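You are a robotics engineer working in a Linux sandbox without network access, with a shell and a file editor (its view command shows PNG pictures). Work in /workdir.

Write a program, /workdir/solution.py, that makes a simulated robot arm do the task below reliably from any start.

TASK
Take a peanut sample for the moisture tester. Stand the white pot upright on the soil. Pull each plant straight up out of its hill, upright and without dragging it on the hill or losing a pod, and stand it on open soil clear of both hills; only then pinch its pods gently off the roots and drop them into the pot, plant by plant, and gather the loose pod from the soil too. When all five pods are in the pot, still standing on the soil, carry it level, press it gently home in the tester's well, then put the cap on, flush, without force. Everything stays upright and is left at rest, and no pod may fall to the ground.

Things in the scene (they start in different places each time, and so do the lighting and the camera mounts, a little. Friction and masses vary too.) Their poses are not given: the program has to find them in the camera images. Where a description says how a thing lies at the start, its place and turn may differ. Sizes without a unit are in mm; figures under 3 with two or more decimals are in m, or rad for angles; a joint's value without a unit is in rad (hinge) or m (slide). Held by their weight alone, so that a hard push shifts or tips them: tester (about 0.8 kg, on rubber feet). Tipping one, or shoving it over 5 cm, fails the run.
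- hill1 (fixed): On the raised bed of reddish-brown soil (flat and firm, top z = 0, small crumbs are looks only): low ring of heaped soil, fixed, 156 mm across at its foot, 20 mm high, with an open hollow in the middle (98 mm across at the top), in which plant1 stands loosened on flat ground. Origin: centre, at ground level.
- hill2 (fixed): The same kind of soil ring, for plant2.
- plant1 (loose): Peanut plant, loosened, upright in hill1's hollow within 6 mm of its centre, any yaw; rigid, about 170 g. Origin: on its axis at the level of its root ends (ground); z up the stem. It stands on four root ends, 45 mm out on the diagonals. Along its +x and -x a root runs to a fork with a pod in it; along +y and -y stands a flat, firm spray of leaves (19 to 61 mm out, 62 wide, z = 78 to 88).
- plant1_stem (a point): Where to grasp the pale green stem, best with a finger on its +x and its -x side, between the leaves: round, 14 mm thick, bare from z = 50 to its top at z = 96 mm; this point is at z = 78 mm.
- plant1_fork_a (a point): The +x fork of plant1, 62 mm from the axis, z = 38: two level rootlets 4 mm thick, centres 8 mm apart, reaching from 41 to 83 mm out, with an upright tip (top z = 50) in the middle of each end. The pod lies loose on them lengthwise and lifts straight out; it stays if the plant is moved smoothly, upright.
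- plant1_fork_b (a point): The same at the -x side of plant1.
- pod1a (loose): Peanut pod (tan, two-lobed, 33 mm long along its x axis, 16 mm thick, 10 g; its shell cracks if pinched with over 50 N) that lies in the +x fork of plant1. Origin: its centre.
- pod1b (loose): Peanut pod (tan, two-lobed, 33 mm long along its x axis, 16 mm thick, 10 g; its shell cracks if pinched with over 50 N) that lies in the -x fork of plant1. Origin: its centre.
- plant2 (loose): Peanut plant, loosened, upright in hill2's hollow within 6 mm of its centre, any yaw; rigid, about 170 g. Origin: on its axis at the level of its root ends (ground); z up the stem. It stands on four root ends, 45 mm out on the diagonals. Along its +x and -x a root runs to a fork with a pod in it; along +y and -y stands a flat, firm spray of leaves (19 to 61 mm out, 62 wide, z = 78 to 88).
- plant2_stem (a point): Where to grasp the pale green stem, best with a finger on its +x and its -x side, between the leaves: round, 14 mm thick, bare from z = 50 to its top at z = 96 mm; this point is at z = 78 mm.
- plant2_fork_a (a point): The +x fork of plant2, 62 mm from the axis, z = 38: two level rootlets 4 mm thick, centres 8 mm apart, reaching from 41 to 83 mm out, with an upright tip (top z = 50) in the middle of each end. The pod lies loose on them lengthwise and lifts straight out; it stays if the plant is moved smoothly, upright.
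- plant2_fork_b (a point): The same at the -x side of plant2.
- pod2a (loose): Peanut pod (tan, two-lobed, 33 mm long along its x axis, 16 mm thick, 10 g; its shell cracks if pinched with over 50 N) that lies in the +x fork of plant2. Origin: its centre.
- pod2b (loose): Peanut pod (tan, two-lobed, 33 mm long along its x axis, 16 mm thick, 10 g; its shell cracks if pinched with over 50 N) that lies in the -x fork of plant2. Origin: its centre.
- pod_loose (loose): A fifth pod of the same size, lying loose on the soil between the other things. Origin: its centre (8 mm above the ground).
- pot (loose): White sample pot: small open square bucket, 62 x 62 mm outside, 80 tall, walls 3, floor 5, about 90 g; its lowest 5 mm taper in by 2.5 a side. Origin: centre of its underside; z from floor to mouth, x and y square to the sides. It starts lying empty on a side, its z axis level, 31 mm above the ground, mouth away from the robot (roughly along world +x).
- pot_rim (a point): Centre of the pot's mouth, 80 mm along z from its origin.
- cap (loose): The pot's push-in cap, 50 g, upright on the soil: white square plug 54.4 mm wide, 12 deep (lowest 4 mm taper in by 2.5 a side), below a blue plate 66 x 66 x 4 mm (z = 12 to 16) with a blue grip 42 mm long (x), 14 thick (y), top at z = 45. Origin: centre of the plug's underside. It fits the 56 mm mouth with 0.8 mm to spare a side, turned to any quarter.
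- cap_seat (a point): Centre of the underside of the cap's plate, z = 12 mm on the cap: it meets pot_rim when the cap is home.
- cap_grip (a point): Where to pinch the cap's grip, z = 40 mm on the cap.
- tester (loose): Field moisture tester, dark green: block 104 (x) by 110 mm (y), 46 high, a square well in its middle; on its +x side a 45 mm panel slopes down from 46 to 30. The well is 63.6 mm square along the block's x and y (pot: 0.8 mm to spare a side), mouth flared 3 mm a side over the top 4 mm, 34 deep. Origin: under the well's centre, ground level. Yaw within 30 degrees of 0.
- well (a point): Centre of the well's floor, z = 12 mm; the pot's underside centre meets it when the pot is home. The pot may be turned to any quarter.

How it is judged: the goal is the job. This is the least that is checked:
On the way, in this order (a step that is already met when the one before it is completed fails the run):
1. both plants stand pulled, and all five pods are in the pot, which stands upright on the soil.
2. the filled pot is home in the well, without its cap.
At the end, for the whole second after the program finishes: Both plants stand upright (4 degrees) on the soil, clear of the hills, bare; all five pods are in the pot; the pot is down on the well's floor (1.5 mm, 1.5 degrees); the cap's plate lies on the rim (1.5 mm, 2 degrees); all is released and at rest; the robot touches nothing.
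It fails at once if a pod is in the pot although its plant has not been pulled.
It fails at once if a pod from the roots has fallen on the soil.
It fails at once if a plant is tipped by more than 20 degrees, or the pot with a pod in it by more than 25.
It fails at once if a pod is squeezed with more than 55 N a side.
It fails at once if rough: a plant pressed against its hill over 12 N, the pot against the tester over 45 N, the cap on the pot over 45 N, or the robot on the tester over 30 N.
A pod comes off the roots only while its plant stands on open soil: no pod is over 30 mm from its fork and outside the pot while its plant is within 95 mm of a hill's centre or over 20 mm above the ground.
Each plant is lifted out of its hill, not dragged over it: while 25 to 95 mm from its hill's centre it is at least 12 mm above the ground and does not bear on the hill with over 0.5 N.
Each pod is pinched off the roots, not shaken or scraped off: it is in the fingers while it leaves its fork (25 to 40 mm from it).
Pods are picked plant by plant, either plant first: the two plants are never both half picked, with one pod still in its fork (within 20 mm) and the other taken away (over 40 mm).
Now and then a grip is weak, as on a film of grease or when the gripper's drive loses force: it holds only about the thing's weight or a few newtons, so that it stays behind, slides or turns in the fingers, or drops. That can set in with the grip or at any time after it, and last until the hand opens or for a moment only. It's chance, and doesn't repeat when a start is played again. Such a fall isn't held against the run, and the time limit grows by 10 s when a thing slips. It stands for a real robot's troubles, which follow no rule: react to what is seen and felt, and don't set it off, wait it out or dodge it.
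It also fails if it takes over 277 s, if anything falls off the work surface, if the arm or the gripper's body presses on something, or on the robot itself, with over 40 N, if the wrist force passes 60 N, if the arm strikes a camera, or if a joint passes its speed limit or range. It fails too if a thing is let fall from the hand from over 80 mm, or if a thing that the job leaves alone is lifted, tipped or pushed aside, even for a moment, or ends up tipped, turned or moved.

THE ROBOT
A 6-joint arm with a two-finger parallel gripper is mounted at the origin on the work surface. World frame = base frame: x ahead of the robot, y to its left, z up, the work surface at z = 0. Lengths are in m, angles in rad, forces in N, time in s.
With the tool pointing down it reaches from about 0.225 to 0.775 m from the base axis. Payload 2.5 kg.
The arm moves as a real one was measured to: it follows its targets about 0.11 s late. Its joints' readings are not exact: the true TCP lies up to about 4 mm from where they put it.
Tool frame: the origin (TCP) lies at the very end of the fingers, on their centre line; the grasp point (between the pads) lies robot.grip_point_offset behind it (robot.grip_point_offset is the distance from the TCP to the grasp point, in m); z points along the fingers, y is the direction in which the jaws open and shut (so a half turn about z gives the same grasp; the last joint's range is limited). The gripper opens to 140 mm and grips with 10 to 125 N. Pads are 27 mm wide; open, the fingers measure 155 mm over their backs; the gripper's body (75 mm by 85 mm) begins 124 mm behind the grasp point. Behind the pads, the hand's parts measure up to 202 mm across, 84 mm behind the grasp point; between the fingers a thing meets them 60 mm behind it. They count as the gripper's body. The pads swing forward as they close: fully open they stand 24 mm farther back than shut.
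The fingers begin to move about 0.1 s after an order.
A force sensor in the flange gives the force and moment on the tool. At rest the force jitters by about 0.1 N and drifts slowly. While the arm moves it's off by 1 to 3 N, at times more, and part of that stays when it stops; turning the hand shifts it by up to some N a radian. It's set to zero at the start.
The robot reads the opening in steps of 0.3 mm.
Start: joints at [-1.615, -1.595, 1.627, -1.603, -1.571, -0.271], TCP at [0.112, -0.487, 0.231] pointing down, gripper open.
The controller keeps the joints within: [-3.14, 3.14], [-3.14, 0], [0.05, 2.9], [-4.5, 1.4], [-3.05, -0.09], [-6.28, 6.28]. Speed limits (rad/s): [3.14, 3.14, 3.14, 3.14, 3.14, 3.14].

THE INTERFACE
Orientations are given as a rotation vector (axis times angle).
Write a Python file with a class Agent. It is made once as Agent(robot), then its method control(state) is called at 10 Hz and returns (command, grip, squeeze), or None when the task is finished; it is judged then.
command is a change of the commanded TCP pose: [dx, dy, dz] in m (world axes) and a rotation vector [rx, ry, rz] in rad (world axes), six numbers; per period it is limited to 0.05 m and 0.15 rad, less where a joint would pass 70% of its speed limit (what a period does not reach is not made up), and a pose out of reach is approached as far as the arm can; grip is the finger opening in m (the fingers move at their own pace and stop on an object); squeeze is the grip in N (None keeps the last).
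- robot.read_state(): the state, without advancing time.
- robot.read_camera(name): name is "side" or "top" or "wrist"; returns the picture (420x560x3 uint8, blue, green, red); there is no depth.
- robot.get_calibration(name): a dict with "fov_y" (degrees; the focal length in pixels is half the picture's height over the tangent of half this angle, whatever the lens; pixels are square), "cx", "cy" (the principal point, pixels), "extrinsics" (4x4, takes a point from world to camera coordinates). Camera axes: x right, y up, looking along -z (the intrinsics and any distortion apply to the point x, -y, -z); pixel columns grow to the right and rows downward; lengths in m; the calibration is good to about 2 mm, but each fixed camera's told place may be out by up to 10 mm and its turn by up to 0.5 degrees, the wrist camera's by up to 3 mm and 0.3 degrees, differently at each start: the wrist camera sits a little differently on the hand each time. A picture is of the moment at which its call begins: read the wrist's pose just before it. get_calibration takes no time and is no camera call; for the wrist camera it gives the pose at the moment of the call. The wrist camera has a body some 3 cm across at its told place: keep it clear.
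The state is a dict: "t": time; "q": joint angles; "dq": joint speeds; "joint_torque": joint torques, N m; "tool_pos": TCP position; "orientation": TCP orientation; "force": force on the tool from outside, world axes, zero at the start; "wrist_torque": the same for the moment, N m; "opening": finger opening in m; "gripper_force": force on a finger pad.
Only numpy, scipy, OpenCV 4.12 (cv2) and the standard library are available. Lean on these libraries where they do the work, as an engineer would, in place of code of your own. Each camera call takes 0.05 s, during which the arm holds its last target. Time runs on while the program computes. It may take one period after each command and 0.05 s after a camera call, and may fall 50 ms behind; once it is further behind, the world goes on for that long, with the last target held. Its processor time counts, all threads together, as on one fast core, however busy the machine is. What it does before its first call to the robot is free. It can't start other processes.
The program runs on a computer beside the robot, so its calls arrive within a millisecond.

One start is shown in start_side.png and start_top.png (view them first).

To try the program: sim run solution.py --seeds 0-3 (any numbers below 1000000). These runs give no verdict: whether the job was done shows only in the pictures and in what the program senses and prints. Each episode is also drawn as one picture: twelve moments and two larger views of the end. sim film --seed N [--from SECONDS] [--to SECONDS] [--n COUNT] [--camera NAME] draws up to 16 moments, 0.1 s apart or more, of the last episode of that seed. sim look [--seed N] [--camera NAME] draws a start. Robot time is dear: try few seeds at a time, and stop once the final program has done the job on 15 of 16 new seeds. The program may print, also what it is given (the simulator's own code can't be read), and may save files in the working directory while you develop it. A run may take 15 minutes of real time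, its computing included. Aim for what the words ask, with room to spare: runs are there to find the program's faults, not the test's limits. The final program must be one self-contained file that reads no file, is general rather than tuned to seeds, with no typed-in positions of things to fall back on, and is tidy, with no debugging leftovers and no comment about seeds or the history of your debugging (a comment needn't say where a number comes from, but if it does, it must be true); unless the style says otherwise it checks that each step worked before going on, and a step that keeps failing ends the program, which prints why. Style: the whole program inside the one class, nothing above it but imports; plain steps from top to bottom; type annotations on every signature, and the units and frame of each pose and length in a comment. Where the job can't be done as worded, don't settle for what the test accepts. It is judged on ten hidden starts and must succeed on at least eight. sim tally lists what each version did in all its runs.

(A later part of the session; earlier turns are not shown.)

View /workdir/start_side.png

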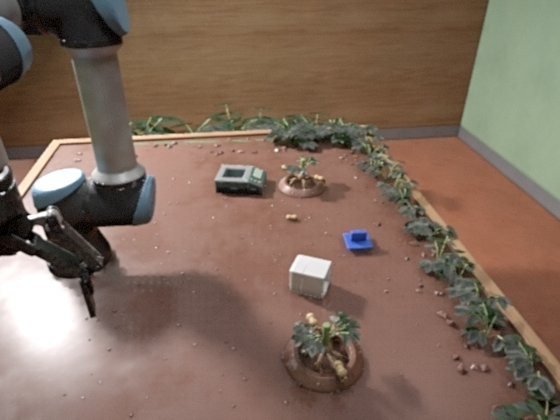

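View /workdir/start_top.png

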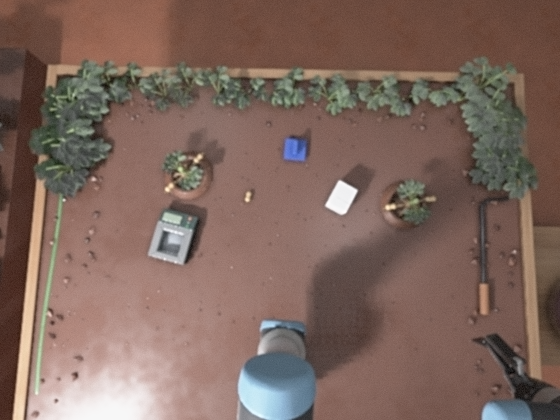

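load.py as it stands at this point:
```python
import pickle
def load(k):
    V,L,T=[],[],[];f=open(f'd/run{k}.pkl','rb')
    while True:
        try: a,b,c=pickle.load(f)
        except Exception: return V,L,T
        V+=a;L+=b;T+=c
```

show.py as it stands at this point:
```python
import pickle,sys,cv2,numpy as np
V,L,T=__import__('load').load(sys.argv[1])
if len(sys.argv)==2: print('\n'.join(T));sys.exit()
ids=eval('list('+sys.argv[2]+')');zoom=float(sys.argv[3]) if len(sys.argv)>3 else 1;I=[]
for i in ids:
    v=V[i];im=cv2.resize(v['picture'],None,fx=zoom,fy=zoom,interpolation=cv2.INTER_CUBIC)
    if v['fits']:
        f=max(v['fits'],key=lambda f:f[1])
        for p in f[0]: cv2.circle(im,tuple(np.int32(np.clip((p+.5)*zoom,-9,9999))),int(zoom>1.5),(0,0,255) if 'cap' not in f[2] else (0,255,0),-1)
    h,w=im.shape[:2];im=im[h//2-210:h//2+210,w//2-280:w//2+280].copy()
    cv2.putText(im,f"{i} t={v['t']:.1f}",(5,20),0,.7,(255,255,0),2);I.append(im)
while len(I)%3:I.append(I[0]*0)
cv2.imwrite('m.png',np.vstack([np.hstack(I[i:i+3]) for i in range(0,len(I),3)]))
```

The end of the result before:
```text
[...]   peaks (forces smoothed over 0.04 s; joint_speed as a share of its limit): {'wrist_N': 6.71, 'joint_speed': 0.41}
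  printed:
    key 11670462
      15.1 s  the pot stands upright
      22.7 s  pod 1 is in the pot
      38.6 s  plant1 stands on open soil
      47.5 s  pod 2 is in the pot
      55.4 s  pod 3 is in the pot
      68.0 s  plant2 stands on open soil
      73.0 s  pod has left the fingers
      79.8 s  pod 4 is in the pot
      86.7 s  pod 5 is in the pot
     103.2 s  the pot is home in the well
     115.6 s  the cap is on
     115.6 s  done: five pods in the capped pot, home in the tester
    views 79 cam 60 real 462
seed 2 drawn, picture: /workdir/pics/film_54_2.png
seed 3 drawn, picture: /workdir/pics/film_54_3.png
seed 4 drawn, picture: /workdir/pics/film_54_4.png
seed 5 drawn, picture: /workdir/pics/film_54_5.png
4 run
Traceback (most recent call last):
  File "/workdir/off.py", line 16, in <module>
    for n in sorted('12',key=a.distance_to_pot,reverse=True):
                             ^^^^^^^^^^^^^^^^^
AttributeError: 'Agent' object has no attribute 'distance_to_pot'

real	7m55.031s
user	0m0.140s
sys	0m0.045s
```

```bash
cd /workdir; cat > summ.py <<'E'
import sys,re,numpy as np
from load import load
np.set_printoptions(precision=1,suppress=True,linewidth=220)
for k in sys.argv[1:]:
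    V,L,T=load(k);print('==',k)
    F=np.array([l[0]['force'] for l in L]);t=np.array([l[0]['t'] for l in L])
    d=np.array([np.linalg.norm(F[i]-np.median(F[max(0,i-5):i],axis=0)) if i else 0 for i in range(len(F))])
    print(' jumps',[(round(float(t[i]),1),round(float(d[i]))) for i in np.flatnonzero(d>4.5)])
    print(' feel',[' '.join(x.split()[:1]+x.split()[3:7]) for x in T if 'feel' in x and ('True' in x)])
    print(' slide',np.array([float(x.split()[2]) for x in T if ' slide ' in x]))
    for n in 'fingertip_','pot_','plant_','pod_','tester_','cap_':
        print(' ',n,*[f"{max(f[1] for f in v['fits'] if f[2].startswith(n)):.2f}" for v in V if any(f[2].startswith(n) for f in v['fits'])])
    print('  soundings',np.array(V[-1]['soundings']).ravel()*1e3, np.array(V[5]['soundings']).ravel()*1e3)
E
python3 summ.py 2 3 4 5; python3 show.py 4 | awk '$1>92'; python3 show.py 2 | grep -E "feel|grasp"
```

View /workdir/pics/film_54_4.png

```text
== 2
 jumps [(66.6, 11), (66.7, 9), (81.6, 31), (95.9, 7), (96.0, 12), (96.1, 9), (96.2, 5), (96.3, 5), (96.4, 5), (108.8, 7), (108.9, 7)]
 feel ['12.2 21.7 at 28.0 True', '37.2 52.8 at 59.4 True', '66.7 52.8 at 59.6 True', '96.1 49.0 at 54.1 True', '108.9 95.3 at 99.4 True']
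 slide [-0.1 -0.  -0.1 -0.   0.1 -0.1  0.4  0.1  0.4  0.2  0.3  0.2 -0.1  0.1  0.  -0.2 -0.3 -0.6 -0.5 -0.4  0.  -0.1  0.   0.4 -0.2 -0.3 -0.6 -0.5 -0.5 -0.7 -0.6 -0.7 -0.9 -0.9 -1.  -1.1 -0.9]
  fingertip_ 0.97 0.97 1.00
  pot_ 1.00 0.98 0.96 0.97 0.97 0.98 0.96 0.99 0.99 0.93 0.90 0.91 0.92 0.93 0.91 0.93 0.77
  plant_ 0.63 0.62 0.56 0.60
  pod_ 0.96 0.85 0.83 0.98 0.96
  tester_ 1.00
  cap_ 0.98 1.00 0.99 1.00 0.99 0.98 0.98 0.94 0.99
  soundings [541.7 110.   -1.2 598.9 224.8  -3.9] [ 437.2 -136.1   -1.5]
== 3
 jumps [(65.9, 11), (66.0, 10), (93.3, 6), (95.1, 5), (95.2, 5), (95.4, 5), (95.5, 5), (95.6, 5), (107.9, 6), (108.0, 5)]
 feel ['12.0 21.2 at 27.5 True', '36.9 52.3 at 58.9 True', '66.0 52.3 at 59.0 True', '95.2 49.0 at 54.6 True', '108.0 93.1 at 98.5 True']
 slide [-0.1 -0.   0.   0.   0.1 -0.3 -0.3 -0.3 -0.4 -0.4 -0.4 -0.6 -0.6 -0.8 -0.2  0.3  0.   0.2 -0.  -0.1  0.  -0.1 -1.3 -1.2 -1.8 -1.7 -1.7 -1.  -1.7 -1.5 -1.2 -1.3 -0.6]
  fingertip_ 0.94 1.00 1.00
  pot_ 1.00 0.77 1.00 1.00 1.00 0.94 0.97 0.98 0.98 0.92 0.91 0.89 0.96 0.96 0.93 0.90 0.97
  plant_ 0.65 0.57 0.68 0.62
  pod_ 0.87 0.70 0.85 0.89 0.93
  tester_ 0.75
  cap_ 0.97 0.92 0.90 0.99 1.00 0.95 0.98 0.95 0.90
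  soundings [562.1  89.5  -1.7 623.7 201.1  -4.5] [ 428.1 -140.1   -2. ]
== 4
 jumps [(11.8, 5), (11.9, 5), (36.6, 6), (71.0, 6), (71.1, 6), (98.4, 25), (98.5, 21), (108.2, 9), (108.3, 6), (122.6, 6), (122.7, 6)]
 feel ['11.9 20.0 at 27.0 True', '36.6 51.7 at 58.9 True', '71.1 51.7 at 58.5 True', '98.5 39.1 at 47.0 True', '108.3 47.6 at 53.6 True', '122.7 94.4 at 98.9 True']
 slide [ 0.   0.   0.1  0.  -0.  -0.5 -1.  -0.2 -0.  -0.3 -0.1 -0.1 -0.5 -0.3  1.9 -1.2 -0.  -0.1 -0.  -0.1  0.  -0.5 -2.1  0.  -1.9 -0.2 -0.1  0.3  0.4  0.6  0.4  0.6  0.7 -0.4  0.1]
  fingertip_ 0.78 0.78 0.75
  pot_ 0.96 0.75 0.68 0.75 1.00 1.00 1.00 0.99 0.85 0.93 0.95 0.89 0.88 0.87 0.92 0.93 0.88 0.90 0.87 0.96
  plant_ 0.65 0.63 0.65 0.62
  pod_ 0.91 0.85 0.80 0.85 0.67
  tester_ 0.99
  cap_ 0.97 0.99 0.95 0.95 0.98 0.94 0.94 0.93 0.93 0.93 0.93 0.93 0.89 0.85
  soundings [ 545.4 -259.    -2.3  554.  -395.6   -5.1] [457.5 -60.4  -3.2]
== 5
 jumps [(37.1, 7), (37.2, 7), (66.5, 5), (100.2, 7), (100.2, 6), (114.2, 6)]
 feel ['11.8 20.6 at 26.9 True', '37.2 51.7 at 58.4 True', '66.5 51.7 at 58.8 True', '100.2 48.9 at 53.7 True', '114.3 96.4 at 99.8 True']
 slide [ 0.1  0.1  0.1  0.8 -0.1  0.1  0.1  0.1 -0.1 -0.3 -0.3 -0.2 -0.2 -0.2 -0.1 -0.2  0.2  0.8  0.2  0.   0.  -0.   0.1  0.3 -0.1  0.1  0.1 -0.1 -0.1 -0.2 -0.3 -0.2 -0.2 -0.3 -1.4]
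  fingertip_ 0.97 0.97 1.00
  pot_ 0.96 0.72 0.79 0.58 1.00 1.00 0.96 0.98 0.95 0.91 0.91 0.91 0.92 0.84 0.83 0.86 0.95
  plant_ 0.69 0.63 0.71 0.47
  pod_ 0.91 0.70 0.89 0.96 0.96 0.70
  tester_ 0.77
  cap_ 0.99 0.96 0.96 0.96 1.00 0.99 1.00 1.00 0.93 0.94
  soundings [422.4 170.9  -2.3 609.3 197.3  -3.1] [ 412.6 -169.6   -2.6]
  92.3 ## pod 5 is in the pot
  93.4 view 58
  93.4    locate tester 0.79 [ 553.  -396.    -2.3] 3
  93.4    fit tester q=0.99  [ 554.  -395.6   -5.1] yaw 3.0 z [  0.   0. 100.]
  94.7 view 59
  94.7    locate lying pot 0.20 [ 510.8 -257.8   -3. ] -84
  94.7    locate pot 0.77 [ 528.8 -259.8   -3. ] 4
  94.7    fit pot q=0.44  [ 504.8 -216.9   10.2] yaw -86.1 z [  6.8 -99.8   0. ]
  94.7    fit pot q=0.39  [ 513.1 -294.8   27.2] yaw 93.9 z [-6.8 99.8  0. ]
  94.7    fit pot q=0.85  [ 528.4 -259.9   -1.8] yaw 4.1 z [  0.   0. 100.]
  96.5 view 60
  96.5    fit pot q=0.93 tool [-0.2 -0.4 45.3] yaw 179.5 z [   0.    0. -100.]
  96.5    grasp pot 61.4 F 22.0
  96.9 view 61
  96.9    fit pot q=0.95 tool [-0.1 -0.4 45.3] yaw 179.7 z [   0.    0. -100.]
  97.5 view 62
  97.5    fit pot q=0.89 tool [-0.3 -0.4 51.2] yaw 180.0 z [   0.    0. -100.]
  97.5 ## pot has slipped in the fingers; putting it down to start again
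  98.5    feel to 39.1 at 47.0 True maxF [ 5.2  3.5 24.5]
 100.1 view 63
 100.1    locate lying pot 0.19 [ 515.9 -287.5   -3.2] -84
 100.1    locate pot 0.70 [ 533.9 -289.5   -3.2] -0
 100.1    fit pot q=0.45  [ 510.5 -247.4    0.2] yaw -87.9 z [  3.8 -99.9   0. ]
 100.1    fit pot q=0.40  [ 517.9 -324.4   26.4] yaw 92.1 z [-3.7 99.9  0. ]
 100.1    fit pot q=0.88  [ 534.4 -289.7   -1.6] yaw 2.5 z [  0.   0. 100.]
 101.9 view 64
 101.9    fit pot q=0.87 tool [-0.4 -0.4 45.8] yaw 179.6 z [   0.    0. -100.]
 101.9    grasp pot 61.4 F 22.0
 102.4 view 65
 102.4    fit pot q=0.92 tool [-0.5 -0.4 46. ] yaw 179.5 z [   0.    0. -100.]
 102.6 view 66
 102.6    fit pot q=0.93 tool [-0.5 -0.4 46. ] yaw 179.5 z [   0.    0. -100.]
 102.9 view 67
 102.9    fit pot q=0.88 tool [-0.3 -0.4 45.7] yaw 179.5 z [   0.    0. -100.]
 103.3 view 68
 103.3    fit pot q=0.90 tool [-0.3 -0.4 45.7] yaw 179.5 z [   0.    0. -100.]
 104.5 view 69
 104.5    fit pot q=0.87 tool [-0.2 -0.3 45.6] yaw 179.6 z [   0.    0. -100.]
 106.3    feel to 78.6 at 78.6 False maxF [0.7 0.9 0.7]
 107.4    feel to 56.6 at 56.6 False maxF [1.4 1.1 1.2]
 108.3    feel to 47.6 at 53.6 True maxF [2.  2.1 8. ]
 109.8 view 70
 109.8    locate lying pot -1.00 [ 484.  -465.6   -4.3] -90
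 109.8    locate pot -1.00 [ 485.  -464.6   -4.3] -0
 109.8    locate pot 0.34 [ 566.  -388.1   41.7] 4
 109.8    fit pot q=0.06  [ 481.9 -432.9    7.2] yaw -93.6 z [ -6.2 -99.8   0. ]
 109.8    fit pot q=0.09  [ 482.7 -518.6   10. ] yaw 101.9 z [-20.6  97.9   0. ]
 109.8    fit pot q=0.15  [ 486.8 -471.5   -8.3] yaw 2.0 z [  0.   0. 100.]
 109.8    fit pot q=0.96  [ 554.7 -395.4   10.7] yaw 2.7 z [  0.   0. 100.]
 109.8    fit pot q=0.66  [ 576.1 -388.    65.1] yaw 2.7 z [  0.   0. 100.]
 109.8 ## the pot is home in the well
 111.9 view 71
 111.9    locate cap 0.92 [655.   60.   -3.2] 66
 111.9    locate cap 0.76 [661.   54.   42.8] 60
 111.9    locate cap 0.59 [667.   50.   76.8] 48
 111.9    fit cap q=0.96  [654.2  60.6  -3.6] yaw 63.4 z [  0.   0. 100.]
 111.9    fit cap q=0.97  [654.2  60.6  -3.6] yaw 63.4 z [  0.   0. 100.]
 111.9    fit cap q=0.18  [663.   48.9  58.9] yaw 49.7 z [  0.   0. 100.]
 113.9 view 72
 113.9    fit cap q=0.99 tool [-0.  -0.2 23.4] yaw -0.7 z [   0.    0. -100.]
 113.9    grasp cap 12.9 F 21.6
 114.5 view 73
 114.5    fit cap q=0.95 tool [-0.1 -0.1 23.3] yaw -0.8 z [   0.    0. -100.]
 114.8 view 74
 114.8    fit cap q=0.95 tool [-0.2 -0.2 23.4] yaw -0.4 z [   0.    0. -100.]
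 115.3 view 75
 115.3    fit cap q=0.98 tool [-0.1 -0.1 23.4] yaw -0.8 z [   0.    0. -100.]
 115.7 view 76
 115.7    fit cap q=0.94 tool [-0.2 -0.2 23.4] yaw -0.6 z [   0.    0. -100.]
 116.2 view 77
 116.2    fit cap q=0.94 tool [-0.2 -0.3 23.3] yaw -0.5 z [   0.    0. -100.]
 116.6 view 78
 116.6    fit cap q=0.93 tool [-0.2 -0.3 23.1] yaw -0.5 z [   0.    0. -100.]
 117.1 view 79
 117.1    fit cap q=0.93 tool [-0.3 -0.2 23.1] yaw -0.5 z [   0.    0. -100.]
 117.5 view 80
 117.5    fit cap q=0.93 tool [-0.3 -0.3 23.2] yaw -0.4 z [   0.    0. -100.]
 118.1 view 81
 118.1    fit cap q=0.93 tool [-0.3 -0.3 22.7] yaw -0.2 z [   0.    0. -100.]
 118.5 view 82
 118.5    fit cap q=0.93 tool [-0.4 -0.3 22.8] yaw -0.3 z [   0.    0. -100.]
 119.7 view 83
 119.7    fit cap q=0.89 tool [-0.2 -0.2 24.5] yaw 0.5 z [  -0.    0. -100.]
 121.5    feel to 103.4 at 103.4 False maxF [0.9 1.  0.9]
 121.5    feel to 103.4 at 103.4 False maxF [0. 0. 0.]
 122.7    feel to 94.4 at 98.9 True maxF [2.1 0.6 7.3]
 124.0 view 84
 124.0    locate cap 0.51 [ 542.7 -385.4   -4.3] 6
 124.0    locate cap 0.59 [ 546.7 -397.4   41.7] -0
 124.0    locate cap 0.93 [ 554.7 -395.4   75.7] 6
 124.0    fit cap q=0.55  [ 544.9 -388.7   12.9] yaw 2.5 z [  0.   0. 100.]
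 124.0    fit cap q=0.85  [ 554.6 -395.2   74.3] yaw 3.2 z [  0.   0. 100.]
 124.0    fit cap q=0.85  [ 554.6 -395.2   74.4] yaw 3.2 z [  0.   0. 100.]
 124.0 ## the cap is on
 124.0 ## done: five pods in the capped pot, home in the tester
   6.2    grasp pot 61.7 F 20.3
  12.2    feel to 21.7 at 28.0 True maxF [1.  0.7 4. ]
  19.7    feel to 1.8 at 1.8 False maxF [0.6 0.8 1. ]
  20.1    grasp pod 13.6 F 20.1
  27.5    grasp plant1 12.9 F 21.2
  37.2    feel to 52.8 at 59.4 True maxF [0.9 1.  4.6]
  42.8    feel to 37.8 at 37.8 False maxF [0.2 0.6 2.1]
  43.1    grasp pod 13.9 F 19.9
  50.4    feel to 37.8 at 37.8 False maxF [0.4 1.3 1.4]
  50.8    grasp pod 13.9 F 20.0
  58.3    grasp plant2 12.9 F 21.1
  66.7    feel to 52.8 at 59.6 True maxF [ 1.1  1.3 10. ]
  72.3    feel to 37.8 at 37.8 False maxF [0.8 1.1 1.6]
  72.7    grasp pod 13.9 F 19.9
  78.9    feel to 37.8 at 37.8 False maxF [0.8 1.  0.9]
  79.3    grasp pod 13.9 F 19.9
  88.6    grasp pot 61.4 F 21.5
  93.9    feel to 80.0 at 80.0 False maxF [1.  0.8 0.6]
  95.0    feel to 58.0 at 58.0 False maxF [1.2 0.9 1.3]
  96.1    feel to 49.0 at 54.1 True maxF [ 3.5  1.1 10.7]
 102.2    grasp cap 12.9 F 21.7
 107.6    feel to 104.3 at 104.3 False maxF [0.5 0.8 0.9]
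 107.6    feel to 104.3 at 104.3 False maxF [0. 0. 0.]
 108.9    feel to 95.3 at 99.4 True maxF [2.  1.5 7.7]
```

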